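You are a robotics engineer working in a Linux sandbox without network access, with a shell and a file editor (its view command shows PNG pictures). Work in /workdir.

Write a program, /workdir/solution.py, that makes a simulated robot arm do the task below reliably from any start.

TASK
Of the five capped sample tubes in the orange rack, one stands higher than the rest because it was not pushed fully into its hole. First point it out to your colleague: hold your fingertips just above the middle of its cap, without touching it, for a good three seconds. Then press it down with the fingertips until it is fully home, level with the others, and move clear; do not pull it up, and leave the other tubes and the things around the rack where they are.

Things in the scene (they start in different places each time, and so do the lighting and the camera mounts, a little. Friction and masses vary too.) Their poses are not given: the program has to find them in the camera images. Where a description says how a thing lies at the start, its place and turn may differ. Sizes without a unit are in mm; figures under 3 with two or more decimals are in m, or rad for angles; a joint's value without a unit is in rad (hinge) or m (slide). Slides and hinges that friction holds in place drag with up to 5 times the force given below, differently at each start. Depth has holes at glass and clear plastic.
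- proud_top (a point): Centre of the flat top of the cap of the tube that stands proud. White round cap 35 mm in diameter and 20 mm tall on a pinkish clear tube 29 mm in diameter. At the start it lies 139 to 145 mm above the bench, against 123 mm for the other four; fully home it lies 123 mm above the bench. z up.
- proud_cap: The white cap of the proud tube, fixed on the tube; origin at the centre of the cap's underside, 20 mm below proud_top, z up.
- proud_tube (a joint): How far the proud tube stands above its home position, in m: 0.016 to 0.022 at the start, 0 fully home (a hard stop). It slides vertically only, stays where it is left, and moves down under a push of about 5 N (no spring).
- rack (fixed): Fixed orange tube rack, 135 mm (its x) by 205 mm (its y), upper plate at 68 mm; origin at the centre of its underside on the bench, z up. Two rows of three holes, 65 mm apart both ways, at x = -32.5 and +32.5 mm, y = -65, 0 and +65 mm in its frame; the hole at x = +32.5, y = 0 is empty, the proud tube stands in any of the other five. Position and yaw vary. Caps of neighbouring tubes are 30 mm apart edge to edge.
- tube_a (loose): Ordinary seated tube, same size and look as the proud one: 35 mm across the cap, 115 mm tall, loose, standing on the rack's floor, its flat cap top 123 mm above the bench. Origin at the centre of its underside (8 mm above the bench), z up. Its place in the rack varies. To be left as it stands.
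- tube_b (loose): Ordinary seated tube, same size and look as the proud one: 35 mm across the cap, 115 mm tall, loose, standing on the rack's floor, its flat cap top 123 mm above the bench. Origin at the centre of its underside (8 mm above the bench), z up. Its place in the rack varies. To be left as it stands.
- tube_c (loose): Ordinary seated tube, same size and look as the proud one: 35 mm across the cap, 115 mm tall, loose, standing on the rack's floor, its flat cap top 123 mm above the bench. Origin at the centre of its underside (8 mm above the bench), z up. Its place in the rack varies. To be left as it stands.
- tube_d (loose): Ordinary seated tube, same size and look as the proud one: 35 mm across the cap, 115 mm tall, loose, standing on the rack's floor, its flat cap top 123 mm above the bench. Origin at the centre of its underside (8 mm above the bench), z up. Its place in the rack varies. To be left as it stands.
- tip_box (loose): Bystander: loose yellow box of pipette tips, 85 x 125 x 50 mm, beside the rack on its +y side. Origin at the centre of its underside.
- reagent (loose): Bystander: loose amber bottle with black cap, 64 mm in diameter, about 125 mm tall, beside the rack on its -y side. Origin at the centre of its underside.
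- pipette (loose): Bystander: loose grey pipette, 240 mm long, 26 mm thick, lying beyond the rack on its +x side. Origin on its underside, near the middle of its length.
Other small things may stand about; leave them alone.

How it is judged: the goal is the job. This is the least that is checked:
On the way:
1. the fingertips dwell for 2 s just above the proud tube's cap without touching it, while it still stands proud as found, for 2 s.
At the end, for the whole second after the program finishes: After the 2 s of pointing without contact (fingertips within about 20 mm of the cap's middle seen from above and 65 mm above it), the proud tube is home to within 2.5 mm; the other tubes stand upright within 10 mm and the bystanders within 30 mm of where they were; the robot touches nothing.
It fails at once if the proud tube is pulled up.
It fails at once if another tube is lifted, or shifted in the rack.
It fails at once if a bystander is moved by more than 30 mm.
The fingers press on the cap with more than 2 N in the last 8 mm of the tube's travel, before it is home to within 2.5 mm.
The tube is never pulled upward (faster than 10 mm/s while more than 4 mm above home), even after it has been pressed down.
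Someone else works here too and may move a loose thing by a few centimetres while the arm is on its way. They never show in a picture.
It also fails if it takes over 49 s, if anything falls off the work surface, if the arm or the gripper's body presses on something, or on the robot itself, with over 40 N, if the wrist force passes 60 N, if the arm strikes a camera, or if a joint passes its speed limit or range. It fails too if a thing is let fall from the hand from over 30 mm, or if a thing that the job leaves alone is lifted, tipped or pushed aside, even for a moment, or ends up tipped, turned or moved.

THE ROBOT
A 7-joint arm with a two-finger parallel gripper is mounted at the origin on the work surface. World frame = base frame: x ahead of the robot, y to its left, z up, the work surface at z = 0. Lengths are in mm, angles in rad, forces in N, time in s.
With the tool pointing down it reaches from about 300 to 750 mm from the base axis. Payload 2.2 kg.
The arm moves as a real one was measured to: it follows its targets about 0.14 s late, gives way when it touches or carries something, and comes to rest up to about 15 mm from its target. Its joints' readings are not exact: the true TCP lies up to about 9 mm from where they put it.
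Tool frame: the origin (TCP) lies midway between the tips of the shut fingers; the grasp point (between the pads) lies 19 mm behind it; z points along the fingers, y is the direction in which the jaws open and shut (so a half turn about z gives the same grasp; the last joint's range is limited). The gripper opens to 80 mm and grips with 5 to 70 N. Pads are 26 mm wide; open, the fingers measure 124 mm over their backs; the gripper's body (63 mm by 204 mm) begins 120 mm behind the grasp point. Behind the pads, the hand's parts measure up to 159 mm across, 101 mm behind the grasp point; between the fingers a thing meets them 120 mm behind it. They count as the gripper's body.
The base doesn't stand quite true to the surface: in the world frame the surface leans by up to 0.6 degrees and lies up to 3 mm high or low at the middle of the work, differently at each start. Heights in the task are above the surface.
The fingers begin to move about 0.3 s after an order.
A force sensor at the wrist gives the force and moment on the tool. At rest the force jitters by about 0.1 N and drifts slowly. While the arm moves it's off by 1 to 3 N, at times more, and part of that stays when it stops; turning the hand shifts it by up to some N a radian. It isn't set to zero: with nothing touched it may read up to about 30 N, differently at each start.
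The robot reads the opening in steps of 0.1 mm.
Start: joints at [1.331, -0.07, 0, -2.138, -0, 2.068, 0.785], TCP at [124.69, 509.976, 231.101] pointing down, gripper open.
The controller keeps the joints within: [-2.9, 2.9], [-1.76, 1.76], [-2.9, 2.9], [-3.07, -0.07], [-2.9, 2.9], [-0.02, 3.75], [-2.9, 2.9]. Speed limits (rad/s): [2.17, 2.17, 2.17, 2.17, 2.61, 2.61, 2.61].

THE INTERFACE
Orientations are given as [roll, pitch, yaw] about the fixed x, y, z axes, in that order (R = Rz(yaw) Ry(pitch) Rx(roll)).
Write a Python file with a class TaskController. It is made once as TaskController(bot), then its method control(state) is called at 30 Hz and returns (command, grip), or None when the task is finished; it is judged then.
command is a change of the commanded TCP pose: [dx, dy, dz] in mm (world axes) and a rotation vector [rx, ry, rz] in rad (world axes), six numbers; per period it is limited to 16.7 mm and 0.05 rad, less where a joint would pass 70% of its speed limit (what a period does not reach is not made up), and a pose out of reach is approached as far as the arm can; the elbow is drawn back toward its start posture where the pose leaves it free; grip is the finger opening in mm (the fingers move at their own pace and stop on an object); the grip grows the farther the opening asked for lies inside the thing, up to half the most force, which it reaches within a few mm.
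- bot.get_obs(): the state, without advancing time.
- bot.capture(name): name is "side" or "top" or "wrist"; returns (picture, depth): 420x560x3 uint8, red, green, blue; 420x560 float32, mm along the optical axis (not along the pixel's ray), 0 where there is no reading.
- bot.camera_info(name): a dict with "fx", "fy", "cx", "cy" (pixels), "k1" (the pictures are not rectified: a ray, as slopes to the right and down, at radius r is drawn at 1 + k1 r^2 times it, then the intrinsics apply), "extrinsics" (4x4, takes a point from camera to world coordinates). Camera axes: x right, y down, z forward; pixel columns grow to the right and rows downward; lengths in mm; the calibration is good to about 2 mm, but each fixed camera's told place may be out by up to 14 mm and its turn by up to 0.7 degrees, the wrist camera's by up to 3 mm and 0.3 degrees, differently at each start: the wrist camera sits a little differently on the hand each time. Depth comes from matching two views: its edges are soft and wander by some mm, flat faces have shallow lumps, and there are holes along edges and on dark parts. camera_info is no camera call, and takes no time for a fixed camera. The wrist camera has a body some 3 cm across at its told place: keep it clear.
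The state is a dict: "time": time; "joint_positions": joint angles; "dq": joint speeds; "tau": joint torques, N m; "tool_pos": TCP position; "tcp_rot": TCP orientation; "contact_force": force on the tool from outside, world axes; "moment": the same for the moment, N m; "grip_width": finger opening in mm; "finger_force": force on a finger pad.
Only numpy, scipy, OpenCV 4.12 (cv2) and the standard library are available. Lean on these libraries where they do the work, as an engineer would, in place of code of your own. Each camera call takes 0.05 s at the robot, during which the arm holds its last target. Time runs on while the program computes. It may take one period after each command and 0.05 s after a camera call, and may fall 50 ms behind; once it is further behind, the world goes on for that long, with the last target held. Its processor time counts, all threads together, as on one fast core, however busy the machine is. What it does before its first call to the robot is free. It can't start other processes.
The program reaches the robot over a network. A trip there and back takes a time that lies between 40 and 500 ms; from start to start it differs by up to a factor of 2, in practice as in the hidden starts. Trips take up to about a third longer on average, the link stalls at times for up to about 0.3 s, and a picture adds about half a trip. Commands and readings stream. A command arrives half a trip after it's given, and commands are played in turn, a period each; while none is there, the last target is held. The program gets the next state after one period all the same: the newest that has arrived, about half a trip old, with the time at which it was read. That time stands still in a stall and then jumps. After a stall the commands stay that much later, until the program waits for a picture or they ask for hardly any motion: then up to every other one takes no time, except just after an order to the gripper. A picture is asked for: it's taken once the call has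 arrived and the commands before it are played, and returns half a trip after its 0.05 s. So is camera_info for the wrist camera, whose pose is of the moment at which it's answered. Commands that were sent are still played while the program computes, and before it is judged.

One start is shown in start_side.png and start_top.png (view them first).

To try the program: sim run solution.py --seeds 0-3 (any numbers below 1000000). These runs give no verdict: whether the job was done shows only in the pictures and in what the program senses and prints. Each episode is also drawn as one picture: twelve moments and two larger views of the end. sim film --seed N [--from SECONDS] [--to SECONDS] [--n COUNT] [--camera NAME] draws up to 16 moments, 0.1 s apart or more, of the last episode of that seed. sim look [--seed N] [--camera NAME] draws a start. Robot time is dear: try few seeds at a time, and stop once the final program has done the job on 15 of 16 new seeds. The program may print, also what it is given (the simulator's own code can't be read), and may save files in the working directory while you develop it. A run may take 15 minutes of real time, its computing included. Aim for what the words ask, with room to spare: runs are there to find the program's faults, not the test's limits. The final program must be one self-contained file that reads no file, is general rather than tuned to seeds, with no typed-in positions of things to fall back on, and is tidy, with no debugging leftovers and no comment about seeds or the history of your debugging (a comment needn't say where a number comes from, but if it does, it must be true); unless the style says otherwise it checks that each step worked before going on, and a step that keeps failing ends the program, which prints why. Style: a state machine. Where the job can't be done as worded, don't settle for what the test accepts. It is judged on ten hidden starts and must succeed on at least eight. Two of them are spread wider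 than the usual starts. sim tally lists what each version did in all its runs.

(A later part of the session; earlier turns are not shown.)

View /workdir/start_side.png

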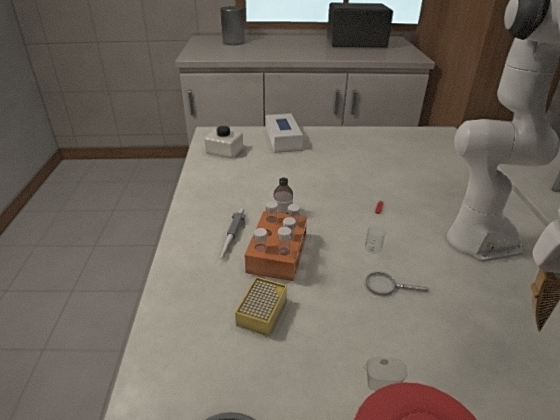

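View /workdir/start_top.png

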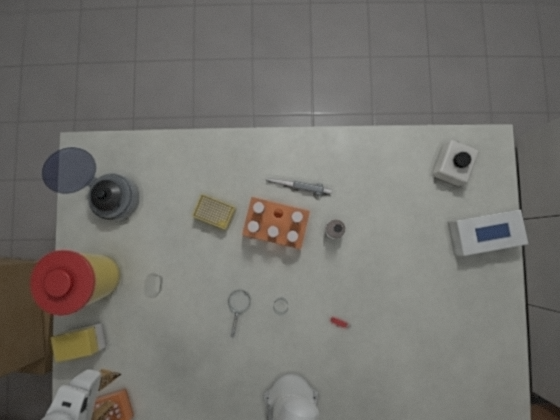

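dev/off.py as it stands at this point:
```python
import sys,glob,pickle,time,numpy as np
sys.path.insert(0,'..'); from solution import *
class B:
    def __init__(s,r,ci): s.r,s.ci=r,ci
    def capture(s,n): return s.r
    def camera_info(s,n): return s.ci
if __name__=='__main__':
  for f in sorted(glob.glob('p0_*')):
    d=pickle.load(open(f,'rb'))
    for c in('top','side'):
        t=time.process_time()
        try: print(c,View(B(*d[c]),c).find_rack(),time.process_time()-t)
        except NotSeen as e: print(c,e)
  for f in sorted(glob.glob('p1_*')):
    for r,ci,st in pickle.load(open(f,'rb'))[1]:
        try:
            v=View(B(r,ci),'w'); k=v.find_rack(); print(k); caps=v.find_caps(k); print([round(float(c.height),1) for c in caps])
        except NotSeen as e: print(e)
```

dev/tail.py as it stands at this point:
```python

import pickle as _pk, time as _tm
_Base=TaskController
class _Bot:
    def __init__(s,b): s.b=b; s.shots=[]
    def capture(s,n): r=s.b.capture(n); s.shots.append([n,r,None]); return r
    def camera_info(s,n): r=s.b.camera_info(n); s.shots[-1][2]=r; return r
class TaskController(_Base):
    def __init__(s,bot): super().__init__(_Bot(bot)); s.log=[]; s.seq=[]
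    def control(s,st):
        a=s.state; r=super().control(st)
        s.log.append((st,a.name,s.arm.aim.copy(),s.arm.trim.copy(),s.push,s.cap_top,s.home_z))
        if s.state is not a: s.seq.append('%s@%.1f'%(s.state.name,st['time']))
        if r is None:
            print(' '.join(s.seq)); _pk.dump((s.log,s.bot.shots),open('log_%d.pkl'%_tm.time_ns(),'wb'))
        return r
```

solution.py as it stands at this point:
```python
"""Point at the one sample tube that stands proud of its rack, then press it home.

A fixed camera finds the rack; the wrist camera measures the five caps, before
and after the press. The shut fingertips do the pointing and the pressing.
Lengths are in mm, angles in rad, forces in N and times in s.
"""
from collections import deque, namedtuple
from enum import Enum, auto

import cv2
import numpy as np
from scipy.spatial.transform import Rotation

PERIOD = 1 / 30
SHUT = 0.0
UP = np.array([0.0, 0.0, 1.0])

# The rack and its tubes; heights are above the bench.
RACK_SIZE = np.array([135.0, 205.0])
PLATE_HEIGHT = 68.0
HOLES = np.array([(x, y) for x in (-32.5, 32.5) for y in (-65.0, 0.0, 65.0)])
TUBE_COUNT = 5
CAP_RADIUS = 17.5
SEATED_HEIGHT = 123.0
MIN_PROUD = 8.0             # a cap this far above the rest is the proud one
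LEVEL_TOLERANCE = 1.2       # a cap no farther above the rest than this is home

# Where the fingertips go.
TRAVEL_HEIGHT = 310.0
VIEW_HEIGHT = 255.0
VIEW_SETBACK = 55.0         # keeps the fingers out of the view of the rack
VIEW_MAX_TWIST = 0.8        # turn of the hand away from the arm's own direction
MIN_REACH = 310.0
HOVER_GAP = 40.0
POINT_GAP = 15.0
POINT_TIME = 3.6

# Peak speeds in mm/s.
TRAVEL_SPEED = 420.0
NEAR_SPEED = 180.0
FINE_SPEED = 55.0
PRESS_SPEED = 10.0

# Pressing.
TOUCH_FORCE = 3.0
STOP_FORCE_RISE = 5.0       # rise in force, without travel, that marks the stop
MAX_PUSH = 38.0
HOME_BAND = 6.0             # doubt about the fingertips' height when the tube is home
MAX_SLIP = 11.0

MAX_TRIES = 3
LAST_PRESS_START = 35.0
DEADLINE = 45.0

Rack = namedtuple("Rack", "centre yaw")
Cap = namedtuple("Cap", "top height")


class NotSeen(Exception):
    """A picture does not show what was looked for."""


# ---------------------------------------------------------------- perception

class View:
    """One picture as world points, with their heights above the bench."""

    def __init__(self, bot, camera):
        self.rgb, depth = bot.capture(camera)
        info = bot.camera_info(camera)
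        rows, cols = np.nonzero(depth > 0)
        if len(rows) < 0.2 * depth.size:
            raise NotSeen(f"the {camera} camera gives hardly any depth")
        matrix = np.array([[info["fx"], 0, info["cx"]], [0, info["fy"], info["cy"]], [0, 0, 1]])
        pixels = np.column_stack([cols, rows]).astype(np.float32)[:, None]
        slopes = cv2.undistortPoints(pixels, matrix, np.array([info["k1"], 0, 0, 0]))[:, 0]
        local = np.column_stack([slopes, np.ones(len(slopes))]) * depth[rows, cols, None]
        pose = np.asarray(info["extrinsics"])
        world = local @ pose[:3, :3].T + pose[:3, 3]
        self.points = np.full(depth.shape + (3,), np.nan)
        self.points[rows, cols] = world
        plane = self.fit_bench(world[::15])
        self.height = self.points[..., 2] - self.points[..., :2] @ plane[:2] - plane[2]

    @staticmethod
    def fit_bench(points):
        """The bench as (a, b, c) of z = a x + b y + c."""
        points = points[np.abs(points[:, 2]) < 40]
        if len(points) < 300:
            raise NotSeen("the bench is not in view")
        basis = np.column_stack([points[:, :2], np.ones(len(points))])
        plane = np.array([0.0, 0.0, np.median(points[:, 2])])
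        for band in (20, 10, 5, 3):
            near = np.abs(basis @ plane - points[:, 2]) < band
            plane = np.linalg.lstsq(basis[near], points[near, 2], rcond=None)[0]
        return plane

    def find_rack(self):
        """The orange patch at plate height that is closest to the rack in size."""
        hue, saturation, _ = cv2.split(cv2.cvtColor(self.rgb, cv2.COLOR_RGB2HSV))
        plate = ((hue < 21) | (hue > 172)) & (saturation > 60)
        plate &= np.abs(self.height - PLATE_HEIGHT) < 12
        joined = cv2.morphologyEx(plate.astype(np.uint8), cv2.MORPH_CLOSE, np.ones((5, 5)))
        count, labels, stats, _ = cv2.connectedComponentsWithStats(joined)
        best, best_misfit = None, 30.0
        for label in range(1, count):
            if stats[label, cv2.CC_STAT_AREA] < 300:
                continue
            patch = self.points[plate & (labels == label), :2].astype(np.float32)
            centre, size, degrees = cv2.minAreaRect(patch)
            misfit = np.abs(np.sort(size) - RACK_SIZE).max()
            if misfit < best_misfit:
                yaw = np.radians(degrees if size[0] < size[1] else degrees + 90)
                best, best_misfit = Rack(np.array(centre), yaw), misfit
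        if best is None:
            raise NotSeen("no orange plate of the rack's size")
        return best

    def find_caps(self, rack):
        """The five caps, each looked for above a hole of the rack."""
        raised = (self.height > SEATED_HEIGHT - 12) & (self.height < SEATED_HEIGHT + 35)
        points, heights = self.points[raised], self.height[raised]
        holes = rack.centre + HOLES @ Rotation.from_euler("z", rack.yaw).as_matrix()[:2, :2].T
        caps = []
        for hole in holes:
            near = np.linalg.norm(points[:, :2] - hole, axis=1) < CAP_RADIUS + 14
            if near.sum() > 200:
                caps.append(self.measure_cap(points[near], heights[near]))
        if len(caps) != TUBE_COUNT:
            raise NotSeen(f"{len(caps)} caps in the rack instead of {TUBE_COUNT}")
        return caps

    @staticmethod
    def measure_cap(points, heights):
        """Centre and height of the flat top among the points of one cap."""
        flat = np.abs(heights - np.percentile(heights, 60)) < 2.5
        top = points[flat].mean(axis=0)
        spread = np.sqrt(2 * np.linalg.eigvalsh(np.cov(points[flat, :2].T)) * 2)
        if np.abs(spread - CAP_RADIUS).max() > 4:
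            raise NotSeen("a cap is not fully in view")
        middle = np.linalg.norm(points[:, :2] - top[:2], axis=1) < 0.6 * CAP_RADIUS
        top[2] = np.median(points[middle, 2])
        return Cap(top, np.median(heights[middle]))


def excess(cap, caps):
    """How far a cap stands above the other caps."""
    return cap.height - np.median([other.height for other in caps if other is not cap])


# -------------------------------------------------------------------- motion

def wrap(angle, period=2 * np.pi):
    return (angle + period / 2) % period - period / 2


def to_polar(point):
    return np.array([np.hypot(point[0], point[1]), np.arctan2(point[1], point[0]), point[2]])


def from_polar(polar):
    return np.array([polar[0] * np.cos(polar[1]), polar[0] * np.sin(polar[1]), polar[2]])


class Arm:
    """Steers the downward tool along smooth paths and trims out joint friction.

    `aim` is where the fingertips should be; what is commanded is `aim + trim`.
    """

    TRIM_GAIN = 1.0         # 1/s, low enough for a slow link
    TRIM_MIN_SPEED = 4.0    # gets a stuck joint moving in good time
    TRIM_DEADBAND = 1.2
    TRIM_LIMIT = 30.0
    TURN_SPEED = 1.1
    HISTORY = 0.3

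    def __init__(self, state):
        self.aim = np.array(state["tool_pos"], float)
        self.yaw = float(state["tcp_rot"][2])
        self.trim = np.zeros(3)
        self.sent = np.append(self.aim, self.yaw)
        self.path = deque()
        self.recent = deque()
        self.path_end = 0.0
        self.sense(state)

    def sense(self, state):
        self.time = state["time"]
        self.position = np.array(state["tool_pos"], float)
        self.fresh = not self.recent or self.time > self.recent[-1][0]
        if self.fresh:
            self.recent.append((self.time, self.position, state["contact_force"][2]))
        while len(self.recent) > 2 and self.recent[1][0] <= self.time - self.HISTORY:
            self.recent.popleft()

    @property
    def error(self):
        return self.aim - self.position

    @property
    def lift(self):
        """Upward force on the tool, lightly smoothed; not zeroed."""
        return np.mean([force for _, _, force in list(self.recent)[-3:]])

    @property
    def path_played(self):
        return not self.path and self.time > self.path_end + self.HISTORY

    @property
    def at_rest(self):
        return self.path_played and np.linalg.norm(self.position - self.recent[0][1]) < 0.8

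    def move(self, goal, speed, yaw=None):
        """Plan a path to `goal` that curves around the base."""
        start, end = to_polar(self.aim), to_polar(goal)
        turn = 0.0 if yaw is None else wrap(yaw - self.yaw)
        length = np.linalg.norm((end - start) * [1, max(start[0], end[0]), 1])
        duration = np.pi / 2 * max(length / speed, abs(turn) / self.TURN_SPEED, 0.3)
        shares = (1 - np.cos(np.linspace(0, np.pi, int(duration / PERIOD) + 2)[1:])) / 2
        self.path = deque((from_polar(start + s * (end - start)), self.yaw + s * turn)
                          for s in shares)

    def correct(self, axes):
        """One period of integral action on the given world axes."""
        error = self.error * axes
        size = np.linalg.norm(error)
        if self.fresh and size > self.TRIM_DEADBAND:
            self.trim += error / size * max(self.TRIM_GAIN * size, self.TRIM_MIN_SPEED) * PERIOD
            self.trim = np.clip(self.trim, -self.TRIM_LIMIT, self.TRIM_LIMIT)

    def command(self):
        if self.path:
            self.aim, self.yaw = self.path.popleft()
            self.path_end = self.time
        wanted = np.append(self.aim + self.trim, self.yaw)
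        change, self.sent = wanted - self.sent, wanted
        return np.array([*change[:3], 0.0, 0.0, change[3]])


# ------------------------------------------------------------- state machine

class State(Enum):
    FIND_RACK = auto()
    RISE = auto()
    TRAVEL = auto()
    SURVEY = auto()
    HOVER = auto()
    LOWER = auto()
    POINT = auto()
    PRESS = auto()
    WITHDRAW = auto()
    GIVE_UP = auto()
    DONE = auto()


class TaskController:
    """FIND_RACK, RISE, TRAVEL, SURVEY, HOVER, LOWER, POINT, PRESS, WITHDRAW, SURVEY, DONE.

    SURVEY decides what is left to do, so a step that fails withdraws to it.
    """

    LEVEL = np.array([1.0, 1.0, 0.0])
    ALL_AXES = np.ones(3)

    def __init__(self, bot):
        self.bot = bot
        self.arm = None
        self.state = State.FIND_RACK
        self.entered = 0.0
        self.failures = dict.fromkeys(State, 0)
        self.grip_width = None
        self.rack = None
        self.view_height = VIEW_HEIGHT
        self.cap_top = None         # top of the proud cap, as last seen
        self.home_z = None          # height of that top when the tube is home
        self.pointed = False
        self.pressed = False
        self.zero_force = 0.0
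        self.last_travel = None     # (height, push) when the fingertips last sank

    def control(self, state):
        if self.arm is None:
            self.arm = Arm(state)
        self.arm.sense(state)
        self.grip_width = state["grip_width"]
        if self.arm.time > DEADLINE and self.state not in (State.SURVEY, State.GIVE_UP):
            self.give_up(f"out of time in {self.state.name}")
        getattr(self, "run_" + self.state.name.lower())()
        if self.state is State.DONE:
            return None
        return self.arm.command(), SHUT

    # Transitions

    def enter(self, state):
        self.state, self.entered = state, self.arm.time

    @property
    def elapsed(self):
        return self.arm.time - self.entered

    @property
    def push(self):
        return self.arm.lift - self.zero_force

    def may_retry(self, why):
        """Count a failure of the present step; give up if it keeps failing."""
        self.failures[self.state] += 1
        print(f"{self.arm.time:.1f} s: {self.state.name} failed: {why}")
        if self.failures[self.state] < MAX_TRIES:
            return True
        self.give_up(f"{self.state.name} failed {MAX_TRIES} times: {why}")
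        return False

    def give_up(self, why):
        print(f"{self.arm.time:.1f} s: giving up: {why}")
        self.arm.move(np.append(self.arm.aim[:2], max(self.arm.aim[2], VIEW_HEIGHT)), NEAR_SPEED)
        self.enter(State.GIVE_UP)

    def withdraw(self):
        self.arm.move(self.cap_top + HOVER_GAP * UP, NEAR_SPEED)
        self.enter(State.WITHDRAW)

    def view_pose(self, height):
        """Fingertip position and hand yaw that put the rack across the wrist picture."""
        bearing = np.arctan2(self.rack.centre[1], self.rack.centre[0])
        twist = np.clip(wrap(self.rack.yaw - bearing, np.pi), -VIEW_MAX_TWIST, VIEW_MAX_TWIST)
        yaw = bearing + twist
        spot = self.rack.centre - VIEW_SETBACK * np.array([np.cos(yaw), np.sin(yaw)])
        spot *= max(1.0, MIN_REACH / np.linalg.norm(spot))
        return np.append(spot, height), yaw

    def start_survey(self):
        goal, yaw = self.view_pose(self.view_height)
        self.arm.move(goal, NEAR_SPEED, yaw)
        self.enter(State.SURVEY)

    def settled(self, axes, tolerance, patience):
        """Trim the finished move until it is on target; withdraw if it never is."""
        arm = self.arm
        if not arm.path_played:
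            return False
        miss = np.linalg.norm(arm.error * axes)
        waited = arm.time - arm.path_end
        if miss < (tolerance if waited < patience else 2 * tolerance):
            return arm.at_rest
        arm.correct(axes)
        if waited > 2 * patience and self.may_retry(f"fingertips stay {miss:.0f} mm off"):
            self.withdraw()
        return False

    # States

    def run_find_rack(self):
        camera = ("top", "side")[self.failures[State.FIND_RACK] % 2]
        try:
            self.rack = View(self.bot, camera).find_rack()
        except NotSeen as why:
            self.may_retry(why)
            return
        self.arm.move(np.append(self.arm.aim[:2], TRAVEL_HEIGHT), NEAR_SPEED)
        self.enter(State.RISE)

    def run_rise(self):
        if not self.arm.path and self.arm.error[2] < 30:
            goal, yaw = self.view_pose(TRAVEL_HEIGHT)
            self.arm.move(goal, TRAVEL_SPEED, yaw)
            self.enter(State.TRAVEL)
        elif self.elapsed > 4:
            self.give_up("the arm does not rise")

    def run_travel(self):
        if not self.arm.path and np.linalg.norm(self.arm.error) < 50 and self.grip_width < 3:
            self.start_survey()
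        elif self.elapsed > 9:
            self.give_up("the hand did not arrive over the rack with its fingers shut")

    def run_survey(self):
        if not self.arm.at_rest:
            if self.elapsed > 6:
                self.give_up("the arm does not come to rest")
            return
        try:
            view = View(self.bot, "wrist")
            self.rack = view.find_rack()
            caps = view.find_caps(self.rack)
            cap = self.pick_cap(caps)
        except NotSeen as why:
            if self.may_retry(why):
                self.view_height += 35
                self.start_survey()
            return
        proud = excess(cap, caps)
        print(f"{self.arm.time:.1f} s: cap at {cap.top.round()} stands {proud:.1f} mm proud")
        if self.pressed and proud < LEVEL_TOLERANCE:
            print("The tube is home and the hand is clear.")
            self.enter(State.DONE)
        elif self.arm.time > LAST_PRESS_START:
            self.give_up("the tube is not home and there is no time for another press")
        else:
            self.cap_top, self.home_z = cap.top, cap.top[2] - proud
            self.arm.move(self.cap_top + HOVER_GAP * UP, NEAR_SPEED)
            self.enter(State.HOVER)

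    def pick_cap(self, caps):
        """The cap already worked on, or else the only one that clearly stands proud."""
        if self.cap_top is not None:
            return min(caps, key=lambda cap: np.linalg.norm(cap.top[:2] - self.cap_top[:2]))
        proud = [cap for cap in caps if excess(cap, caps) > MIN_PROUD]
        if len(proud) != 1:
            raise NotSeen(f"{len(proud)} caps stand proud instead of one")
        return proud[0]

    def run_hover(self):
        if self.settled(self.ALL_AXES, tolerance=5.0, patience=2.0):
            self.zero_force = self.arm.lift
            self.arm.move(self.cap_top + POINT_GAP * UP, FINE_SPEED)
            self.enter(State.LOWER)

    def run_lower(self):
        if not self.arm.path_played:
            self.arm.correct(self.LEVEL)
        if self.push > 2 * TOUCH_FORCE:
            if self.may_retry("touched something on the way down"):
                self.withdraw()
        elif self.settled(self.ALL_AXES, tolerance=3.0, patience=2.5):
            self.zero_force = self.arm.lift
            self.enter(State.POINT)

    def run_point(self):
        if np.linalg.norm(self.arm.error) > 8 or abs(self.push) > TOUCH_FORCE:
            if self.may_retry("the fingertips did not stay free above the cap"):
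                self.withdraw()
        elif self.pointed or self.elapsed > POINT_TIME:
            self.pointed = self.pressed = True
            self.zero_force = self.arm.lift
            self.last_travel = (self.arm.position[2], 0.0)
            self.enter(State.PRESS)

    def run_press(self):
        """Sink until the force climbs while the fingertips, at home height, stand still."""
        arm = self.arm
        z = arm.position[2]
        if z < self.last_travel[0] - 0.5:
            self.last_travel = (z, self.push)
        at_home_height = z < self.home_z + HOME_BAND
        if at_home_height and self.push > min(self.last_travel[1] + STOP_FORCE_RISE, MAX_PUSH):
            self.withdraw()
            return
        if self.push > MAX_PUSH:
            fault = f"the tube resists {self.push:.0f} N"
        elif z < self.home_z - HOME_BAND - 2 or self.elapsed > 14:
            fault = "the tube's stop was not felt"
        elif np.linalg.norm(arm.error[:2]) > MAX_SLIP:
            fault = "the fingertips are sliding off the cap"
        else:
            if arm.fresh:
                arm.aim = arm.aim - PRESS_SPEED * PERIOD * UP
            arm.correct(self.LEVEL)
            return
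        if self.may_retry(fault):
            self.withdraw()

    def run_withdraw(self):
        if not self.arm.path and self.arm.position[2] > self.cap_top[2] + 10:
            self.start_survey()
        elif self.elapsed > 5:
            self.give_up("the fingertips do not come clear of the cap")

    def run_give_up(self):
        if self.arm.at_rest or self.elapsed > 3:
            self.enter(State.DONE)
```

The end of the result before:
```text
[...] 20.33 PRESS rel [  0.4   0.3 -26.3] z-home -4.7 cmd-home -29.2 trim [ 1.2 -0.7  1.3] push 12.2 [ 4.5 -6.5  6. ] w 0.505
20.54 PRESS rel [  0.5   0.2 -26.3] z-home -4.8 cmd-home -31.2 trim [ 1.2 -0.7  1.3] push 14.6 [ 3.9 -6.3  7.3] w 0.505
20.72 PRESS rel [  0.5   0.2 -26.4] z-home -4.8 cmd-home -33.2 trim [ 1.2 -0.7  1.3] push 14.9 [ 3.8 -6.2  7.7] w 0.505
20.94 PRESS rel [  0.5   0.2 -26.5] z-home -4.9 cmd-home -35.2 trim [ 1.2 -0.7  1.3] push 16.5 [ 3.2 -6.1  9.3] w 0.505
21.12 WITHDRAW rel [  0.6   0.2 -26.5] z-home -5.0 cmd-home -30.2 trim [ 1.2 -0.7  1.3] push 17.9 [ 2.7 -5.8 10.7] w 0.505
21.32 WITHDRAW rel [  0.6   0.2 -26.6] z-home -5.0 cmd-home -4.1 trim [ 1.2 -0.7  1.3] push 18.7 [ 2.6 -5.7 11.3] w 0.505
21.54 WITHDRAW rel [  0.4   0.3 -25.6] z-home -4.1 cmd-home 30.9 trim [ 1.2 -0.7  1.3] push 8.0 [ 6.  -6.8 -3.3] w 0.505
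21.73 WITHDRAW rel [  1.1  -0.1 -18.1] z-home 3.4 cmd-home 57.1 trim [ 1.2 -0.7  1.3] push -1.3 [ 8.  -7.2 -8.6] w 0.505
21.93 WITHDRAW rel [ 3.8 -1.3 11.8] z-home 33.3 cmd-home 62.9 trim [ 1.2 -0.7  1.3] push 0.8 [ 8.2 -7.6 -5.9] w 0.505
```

```bash
cd /workdir; sim film --seed 1 --from 10 --to 22 --n 6 --camera wrist
```

View /workdir/pics/film_8_0.png

```text
picture: /workdir/pics/part_1_1.png
```

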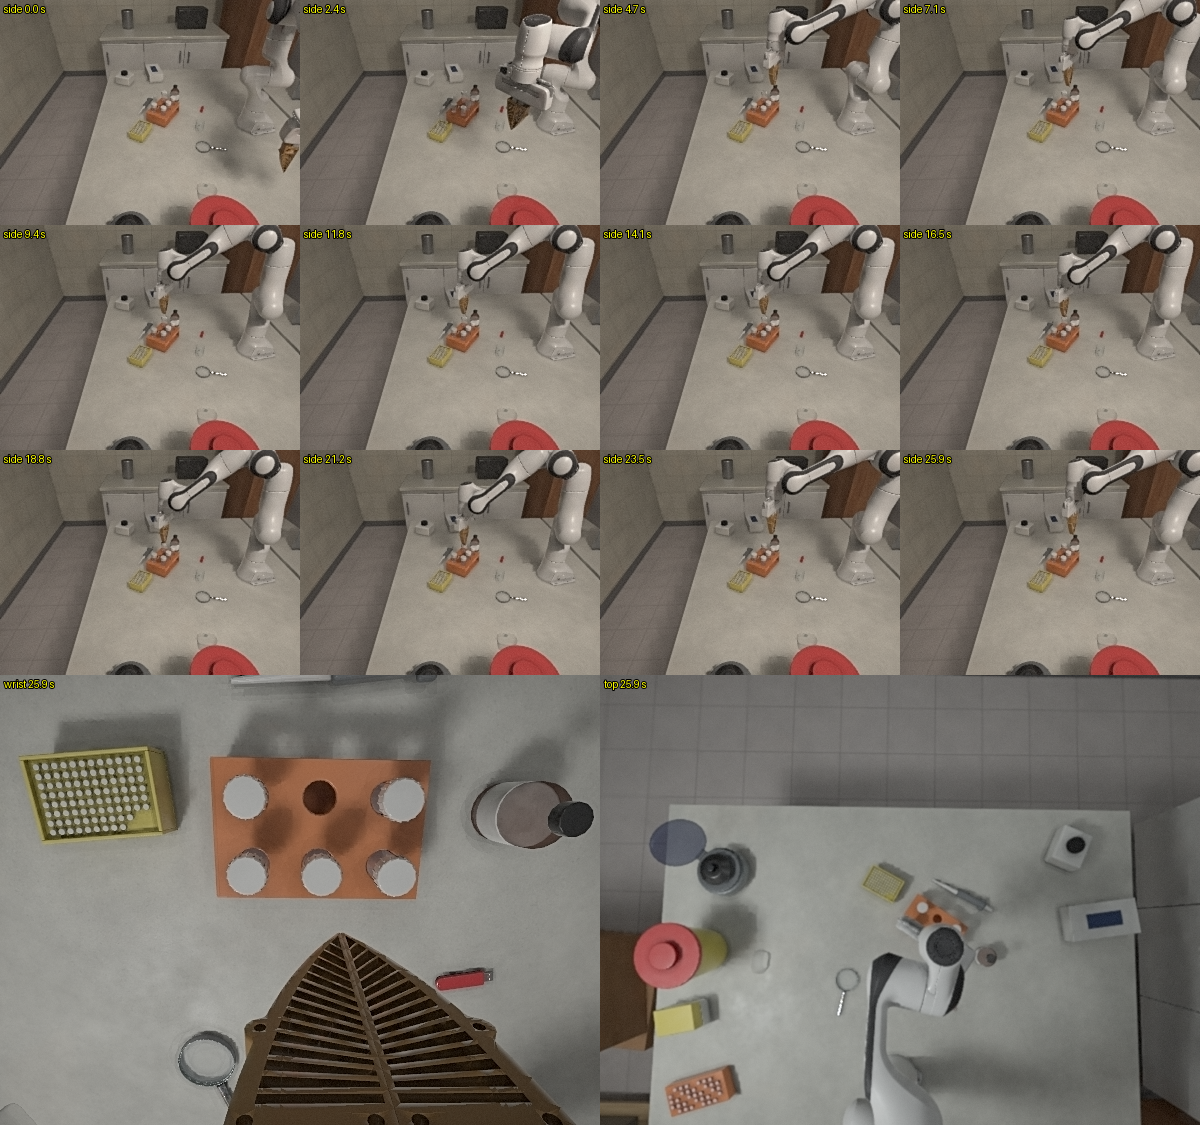

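View /workdir/pics/part_1_1.png

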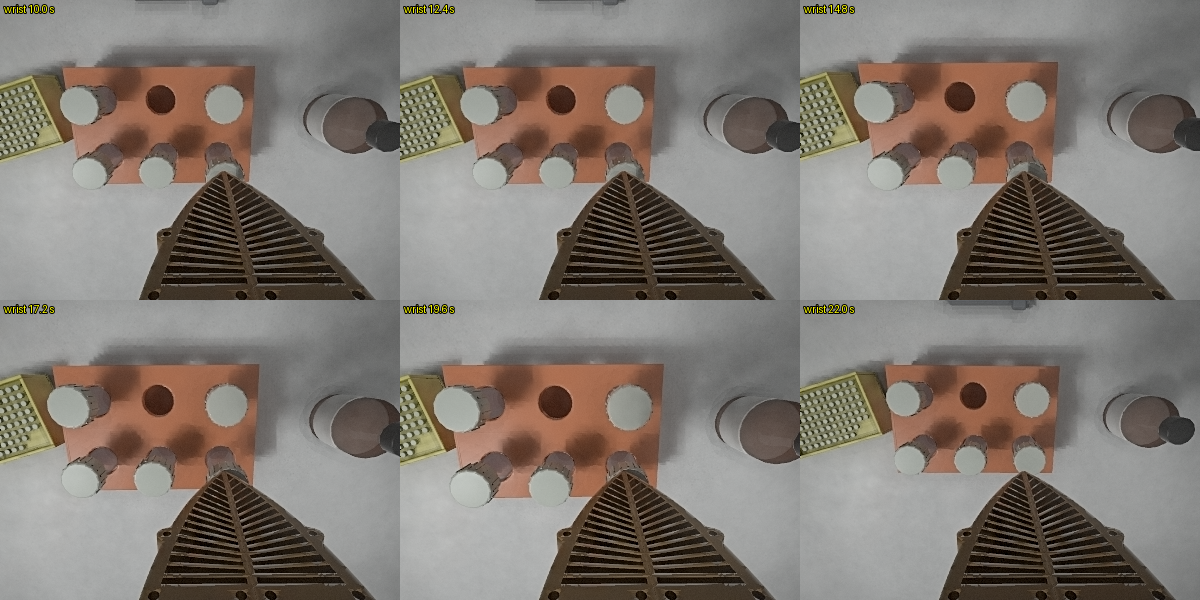

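```bash
cd /workdir; python3 - <<'E'
s=open('solution.py').read()
def rep(a,b):
    global s
    assert s.count(a)==1,a
    s=s.replace(a,b)
rep("POINT_GAP = 15.0","POINT_GAP = 13.0")
rep("""HOME_BAND = 6.0             # doubt about the fingertips' height when the tube is home
MAX_SLIP = 11.0
""","""TOUCH_BAND = 9.0            # a touch this near to the cap's seen height is the cap
HOME_BAND = 3.0             # the stop counts only this near to the expected depth
MAX_OVERTRAVEL = 10.0
MAX_SLIP = 11.0
""")
rep("DEADLINE = 45.0","DEADLINE = 44.5")
rep("LAST_PRESS_START = 35.0","LAST_PRESS_START = 34.0")
rep("""        self.rgb, depth = bot.capture(camera)
        info = bot.camera_info(camera)
""","""        self.rgb, depth = bot.capture(camera)
        self.noise = 3 + 0.008 * depth
        info = bot.camera_info(camera)
""")
rep("PLATE_HEIGHT) < 12","PLATE_HEIGHT) < self.noise")
rep("""            near = np.linalg.norm(points[:, :2] - hole, axis=1) < CAP_RADIUS + 14
            if near.sum() > 200:
                caps.append(self.measure_cap(points[near], heights[near]))
""","""            near = np.linalg.norm(points[:, :2] - hole, axis=1) < CAP_RADIUS + 12
            if near.sum() > 200:
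                centre = np.median(points[near, :2], axis=0)
                near = np.linalg.norm(points[:, :2] - centre, axis=1) < CAP_RADIUS + 10
                caps.append(self.measure_cap(points[near], heights[near]))
""")
rep("""        spread = np.sqrt(2 * np.linalg.eigvalsh(np.cov(points[flat, :2].T)) * 2)
        if np.abs(spread - CAP_RADIUS).max() > 4:
""","""        radii = 2 * np.sqrt(np.linalg.eigvalsh(np.cov(points[flat, :2].T)))
        if np.abs(radii - CAP_RADIUS).max() > 4:
""")
rep("""        self.home_z = None          # height of that top when the tube is home
        self.pointed = False
        self.pressed = False
        self.zero_force = 0.0
""","""        self.proud = None           # how far it then stood above the others
        self.pointed = False
        self.zero_force = 0.0
        self.touch_z = None         # where the fingertips met the cap in this press
        self.least_push = 0.0       # a repeated press must push harder than the last
""")
rep("self.state not in (State.SURVEY, State.GIVE_UP)","self.state is not State.GIVE_UP")
rep("""        proud = excess(cap, caps)
        print(f"{self.arm.time:.1f} s: cap at {cap.top.round()} stands {proud:.1f} mm proud")
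        if self.pressed and proud < LEVEL_TOLERANCE:
""","""        self.cap_top, self.proud = cap.top, excess(cap, caps)
        print(f"{self.arm.time:.1f} s: cap at {cap.top.round()} stands {self.proud:.1f} mm proud")
        if self.pointed and self.proud < LEVEL_TOLERANCE:
""")
rep("""        else:
            self.cap_top, self.home_z = cap.top, cap.top[2] - proud
            self.arm.move""","""        elif not self.pointed or self.may_retry("the tube is not home after the press"):
            self.arm.move""")
rep("""            self.pointed = self.pressed = True
            self.zero_force = self.arm.lift
""","""            self.pointed = True
            self.zero_force = self.arm.lift
            self.touch_z = None
""")
a=s.index("    def run_press"); b=s.index("    def run_withdraw")
s=s[:a]+'''    def run_press(self):
        """Sink until the force climbs while the fingertips, at home depth, stand still."""
        arm = self.arm
        z = arm.position[2]
        if self.touch_z is None and self.push > TOUCH_FORCE and abs(z - self.cap_top[2]) < TOUCH_BAND:
            self.touch_z = z
        if z < self.last_travel[0] - 0.5:
            self.last_travel = (z, self.push)
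        start_z = self.cap_top[2] if self.touch_z is None else self.touch_z
        to_go = self.proud - (start_z - z)
        stop_push = np.clip(self.last_travel[1] + STOP_FORCE_RISE, self.least_push, MAX_PUSH)

        if to_go < HOME_BAND and self.push > stop_push:
            self.least_push = self.push + STOP_FORCE_RISE
            self.withdraw()
        elif fault := self.press_fault(to_go):
            if self.may_retry(fault):
                self.withdraw()
        elif arm.fresh:
            arm.aim = arm.aim - PRESS_SPEED * PERIOD * UP
            arm.correct(self.LEVEL)

    def press_fault(self, to_go):
        if self.push > MAX_PUSH:
            return f"the tube resists {self.push:.0f} N with {to_go:.0f} mm to go"
        if to_go < -MAX_OVERTRAVEL or self.elapsed > 14:
            return "the tube's stop was not felt"
        if np.linalg.norm(self.arm.error[:2]) > MAX_SLIP:
            return "the fingertips are sliding off the cap"
        return None

'''+s[b:]
open('solution.py','w').write(s)
E
sed -i 's/s.cap_top,s.home_z/s.cap_top,(s.proud,s.touch_z)/' dev/tail.py
cat > dev/sum.py <<'E'
import sys,glob,pickle,numpy as np,cv2
sys.path[:0]=['.','dev']; from solution import *; from off import B
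np.set_printoptions(suppress=True,linewidth=200,precision=1)
for f in sorted(glob.glob(sys.argv[1]+'/log_*')):
    log,shots=pickle.load(open(f,'rb'))
    pt=[l for l in log if l[1]=='POINT']; pr=[l for l in log if l[1]=='PRESS']
    rel=np.array([l[0]['tool_pos']-l[5] for l in pt]); tz=pr[-1][6][1]
    print('T %.1f'%log[-1][0]['time'],'point %.1fs xy<=%.1f'%(pt[-1][0]['time']-pt[0][0]['time'],np.hypot(*rel[:,:2].T).max()),'gap %.1f'%(min(l[0]['tool_pos'][2] for l in pt)-tz),'touch-seen %.1f'%(tz-pt[0][5][2]),'travel %.1f/%.1f'%(tz-pr[-1][0]['tool_pos'][2],pr[-1][6][0]),'drag %.1f end %.1f'%(pr[-35][4],pr[-1][4]),'slip %.1f'%max(np.hypot(*(l[0]['tool_pos']-l[5])[:2]) for l in pr))
    cs=[]
    for n,r,ci in shots:
        v=View(B(r,ci),n)
        try: k=v.find_rack()
        except NotSeen as e: print('  ',n,e); continue
        m=(np.linalg.norm(v.points[...,:2]-k.centre,axis=2)<65)&(abs(v.height-68)<3); h=cv2.cvtColor(v.rgb,cv2.COLOR_RGB2HSV)[m]
        if len(cs)==0: print('    ',n,k.centre,'yaw %.0f'%np.degrees(wrap(k.yaw,np.pi)),'hsv',np.percentile(h,[10,50,90],axis=0).T.ravel())
        if n=='wrist': cs.append(v.find_caps(k))
    print('     shift',np.array([min(np.linalg.norm((a.top-b.top)[:2]) for b in cs[-1]) for a in cs[0]]),'final h',np.array([c.height for c in cs[-1]]))
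E
cat solution.py dev/tail.py > dev/logged.py; sim run dev/logged.py --seeds 3-8; mkdir -p dev/r2; mv log_* dev/r2; python3 dev/sum.py dev/r2
```

```text
seed 3: ran (23.87 s, 0.17 s of it while the program computed)
  peaks (forces smoothed over 0.04 s; joint_speed as a share of its limit): {'wrist_N': 17.27, 'joint_speed': 0.23}
  printed:
    5.3 s: cap at [536. -23. 146.] stands 21.2 mm proud
    22.2 s: cap at [536. -23. 125.] stands 0.2 mm proud
    The tube is home and the hand is clear.
    RISE@0.0 TRAVEL@0.9 SURVEY@3.7 HOVER@5.3 LOWER@7.8 POINT@9.6 PRESS@13.2 WITHDRAW@19.9 SURVEY@20.9 DONE@22.2
seed 4: ran (22.63 s, 0.19 s of it while the program computed)
  peaks (forces smoothed over 0.04 s; joint_speed as a share of its limit): {'wrist_N': 17.23, 'joint_speed': 0.23}
  printed:
    5.3 s: cap at [553. -19. 148.] stands 18.7 mm proud
    20.9 s: cap at [553. -19. 129.] stands 0.2 mm proud
    The tube is home and the hand is clear.
    RISE@0.0 TRAVEL@0.9 SURVEY@3.6 HOVER@5.3 LOWER@7.6 POINT@9.1 PRESS@12.8 WITHDRAW@18.8 SURVEY@19.7 DONE@20.9
seed 5: ran (23.37 s, 0.13 s of it while the program computed)
  peaks (forces smoothed over 0.04 s; joint_speed as a share of its limit): {'wrist_N': 14.8, 'joint_speed': 0.21}
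  printed:
    6.2 s: cap at [603.  63. 145.] stands 20.1 mm proud
    21.6 s: cap at [603.  63. 125.] stands -0.1 mm proud
    The tube is home and the hand is clear.
    RISE@0.0 TRAVEL@1.1 SURVEY@3.6 HOVER@6.2 LOWER@8.4 POINT@9.8 PRESS@13.4 WITHDRAW@19.2 SURVEY@20.1 DONE@21.6
seed 6: ran (24.17 s, 0.12 s of it while the program computed)
  peaks (forces smoothed over 0.04 s; joint_speed as a share of its limit): {'wrist_N': 20.73, 'joint_speed': 0.25}
  printed:
    5.5 s: cap at [ 412. -128.  153.] stands 21.4 mm proud
    22.4 s: cap at [ 412. -127.  132.] stands 0.1 mm proud
    The tube is home and the hand is clear.
    RISE@0.0 TRAVEL@0.9 SURVEY@4.2 HOVER@5.5 LOWER@7.9 POINT@9.5 PRESS@13.1 WITHDRAW@20.1 SURVEY@21.2 DONE@22.4
seed 7: ran (23.77 s, 0.07 s of it while the program computed)
  peaks (forces smoothed over 0.04 s; joint_speed as a share of its limit): {'wrist_N': 14.68, 'joint_speed': 0.26}
  printed:
    5.1 s: cap at [513. 215. 151.] stands 21.2 mm proud
    22.0 s: cap at [513. 215. 130.] stands -0.2 mm proud
    The tube is home and the hand is clear.
    RISE@0.0 TRAVEL@0.9 SURVEY@3.3 HOVER@5.1 LOWER@8.0 POINT@9.4 PRESS@13.0 WITHDRAW@19.2 SURVEY@20.1 DONE@22.0
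seed 8: ran (22.75 s, 0.12 s of it while the program computed)
  peaks (forces smoothed over 0.04 s; joint_speed as a share of its limit): {'wrist_N': 19.38, 'joint_speed': 0.22}
  printed:
    4.6 s: cap at [471. 182. 144.] stands 16.4 mm proud
    21.1 s: cap at [471. 182. 128.] stands 0.1 mm proud
    The tube is home and the hand is clear.
    RISE@0.0 TRAVEL@0.9 SURVEY@2.9 HOVER@4.6 LOWER@7.1 POINT@8.6 PRESS@12.2 WITHDRAW@18.7 SURVEY@19.6 DONE@21.1
seed 3 drawn, picture: /workdir/pics/film_14_3.png
seed 4 drawn, picture: /workdir/pics/film_14_4.png
seed 5 drawn, picture: /workdir/pics/film_14_5.png
seed 6 drawn, picture: /workdir/pics/film_14_6.png
seed 7 drawn, picture: /workdir/pics/film_14_7.png
seed 8 drawn, picture: /workdir/pics/film_14_8.png
6 run
T 21.6 point 3.6s xy<=0.8 gap 11.3 touch-seen 0.7 travel 20.9/20.1 drag 7.2 end 12.7 slip 0.7
     top [647.6 123.8] yaw -15 hsv [  9.    9.    9.  132.  142.  161.   92.1 143.5 158. ]
     wrist [650.2 116.6] yaw -15 hsv [  8.   9.   9. 140. 146. 159.  81. 135. 145.]
     shift [1.2 1.3 0.9 0.8 0.2] final h [123.4 123.4 123.2 123.1 123.2]
T 22.2 point 3.6s xy<=0.6 gap 17.7 touch-seen -2.8 travel 21.8/21.2 drag 9.4 end 14.9 slip 1.0
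     top [565.4 -26. ] yaw 6 hsv [ 10.  10.  11. 133. 142. 152. 113. 149. 159.]
     wrist [568.2 -21.1] yaw 5 hsv [ 10.  10.  10. 133. 141. 147.  92. 143. 148.]
     shift [0.9 0.4 0.5 0.6 0.4] final h [122.6 123.1 122.9 123.  122.9]
T 20.9 point 3.6s xy<=2.4 gap 13.4 touch-seen 0.0 travel 19.7/18.7 drag 8.6 end 14.8 slip 2.3
     top [568.6 -23. ] yaw -29 hsv [  9.    9.    9.  130.2 143.  153.  117.  143.  163. ]
     wrist [579.7 -35.1] yaw -29 hsv [  9.   9.   9. 127. 133. 140. 114. 133. 157.]
     shift [1.1 1.3 0.6 0.3 0.3] final h [122.5 122.6 122.8 122.8 122.6]
T 22.4 point 3.6s xy<=1.0 gap 17.7 touch-seen -3.0 travel 22.2/21.4 drag 11.7 end 17.5 slip 0.4
     top [ 438.4 -128.5] yaw -8 hsv [ 10.  11.  11. 115. 124. 128. 112. 125. 136.]
     wrist [ 441.8 -133.1] yaw -9 hsv [ 10.  11.  11. 130. 137. 144. 102. 119. 130.]
     shift [0.4 1.4 0.4 0.7 0.7] final h [123.3 123.1 123.1 123.2 123.1]
T 22.0 point 3.6s xy<=2.7 gap 15.9 touch-seen -2.1 travel 21.7/21.2 drag 7.5 end 12.5 slip 2.7
     top [455.3 166.6] yaw -19 hsv [ 10.  11.  11. 129. 141. 145. 119. 148. 156.]
     wrist [461.3 164.8] yaw -19 hsv [ 11.  11.  11. 136. 141. 147.  95. 130. 137.]
     shift [0.8 0.7 0.7 0.5 0.8] final h [123.2 123.2 123.4 123.4 123.5]
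T 21.1 point 3.6s xy<=1.1 gap 17.7 touch-seen -2.7 travel 17.2/16.4 drag 11.5 end 16.6 slip 0.7
     top [496.4 187.9] yaw 19 hsv [ 11.   11.   11.  137.3 148.  161.7 103.3 139.  152. ]
     wrist [500.6 191.2] yaw 19 hsv [ 10.  11.  11. 135. 141. 148.  91. 139. 149.]
     shift [0.5 0.5 0.2 0.7 0.6] final h [122.8 122.9 122.8 123.1 122.6]
```

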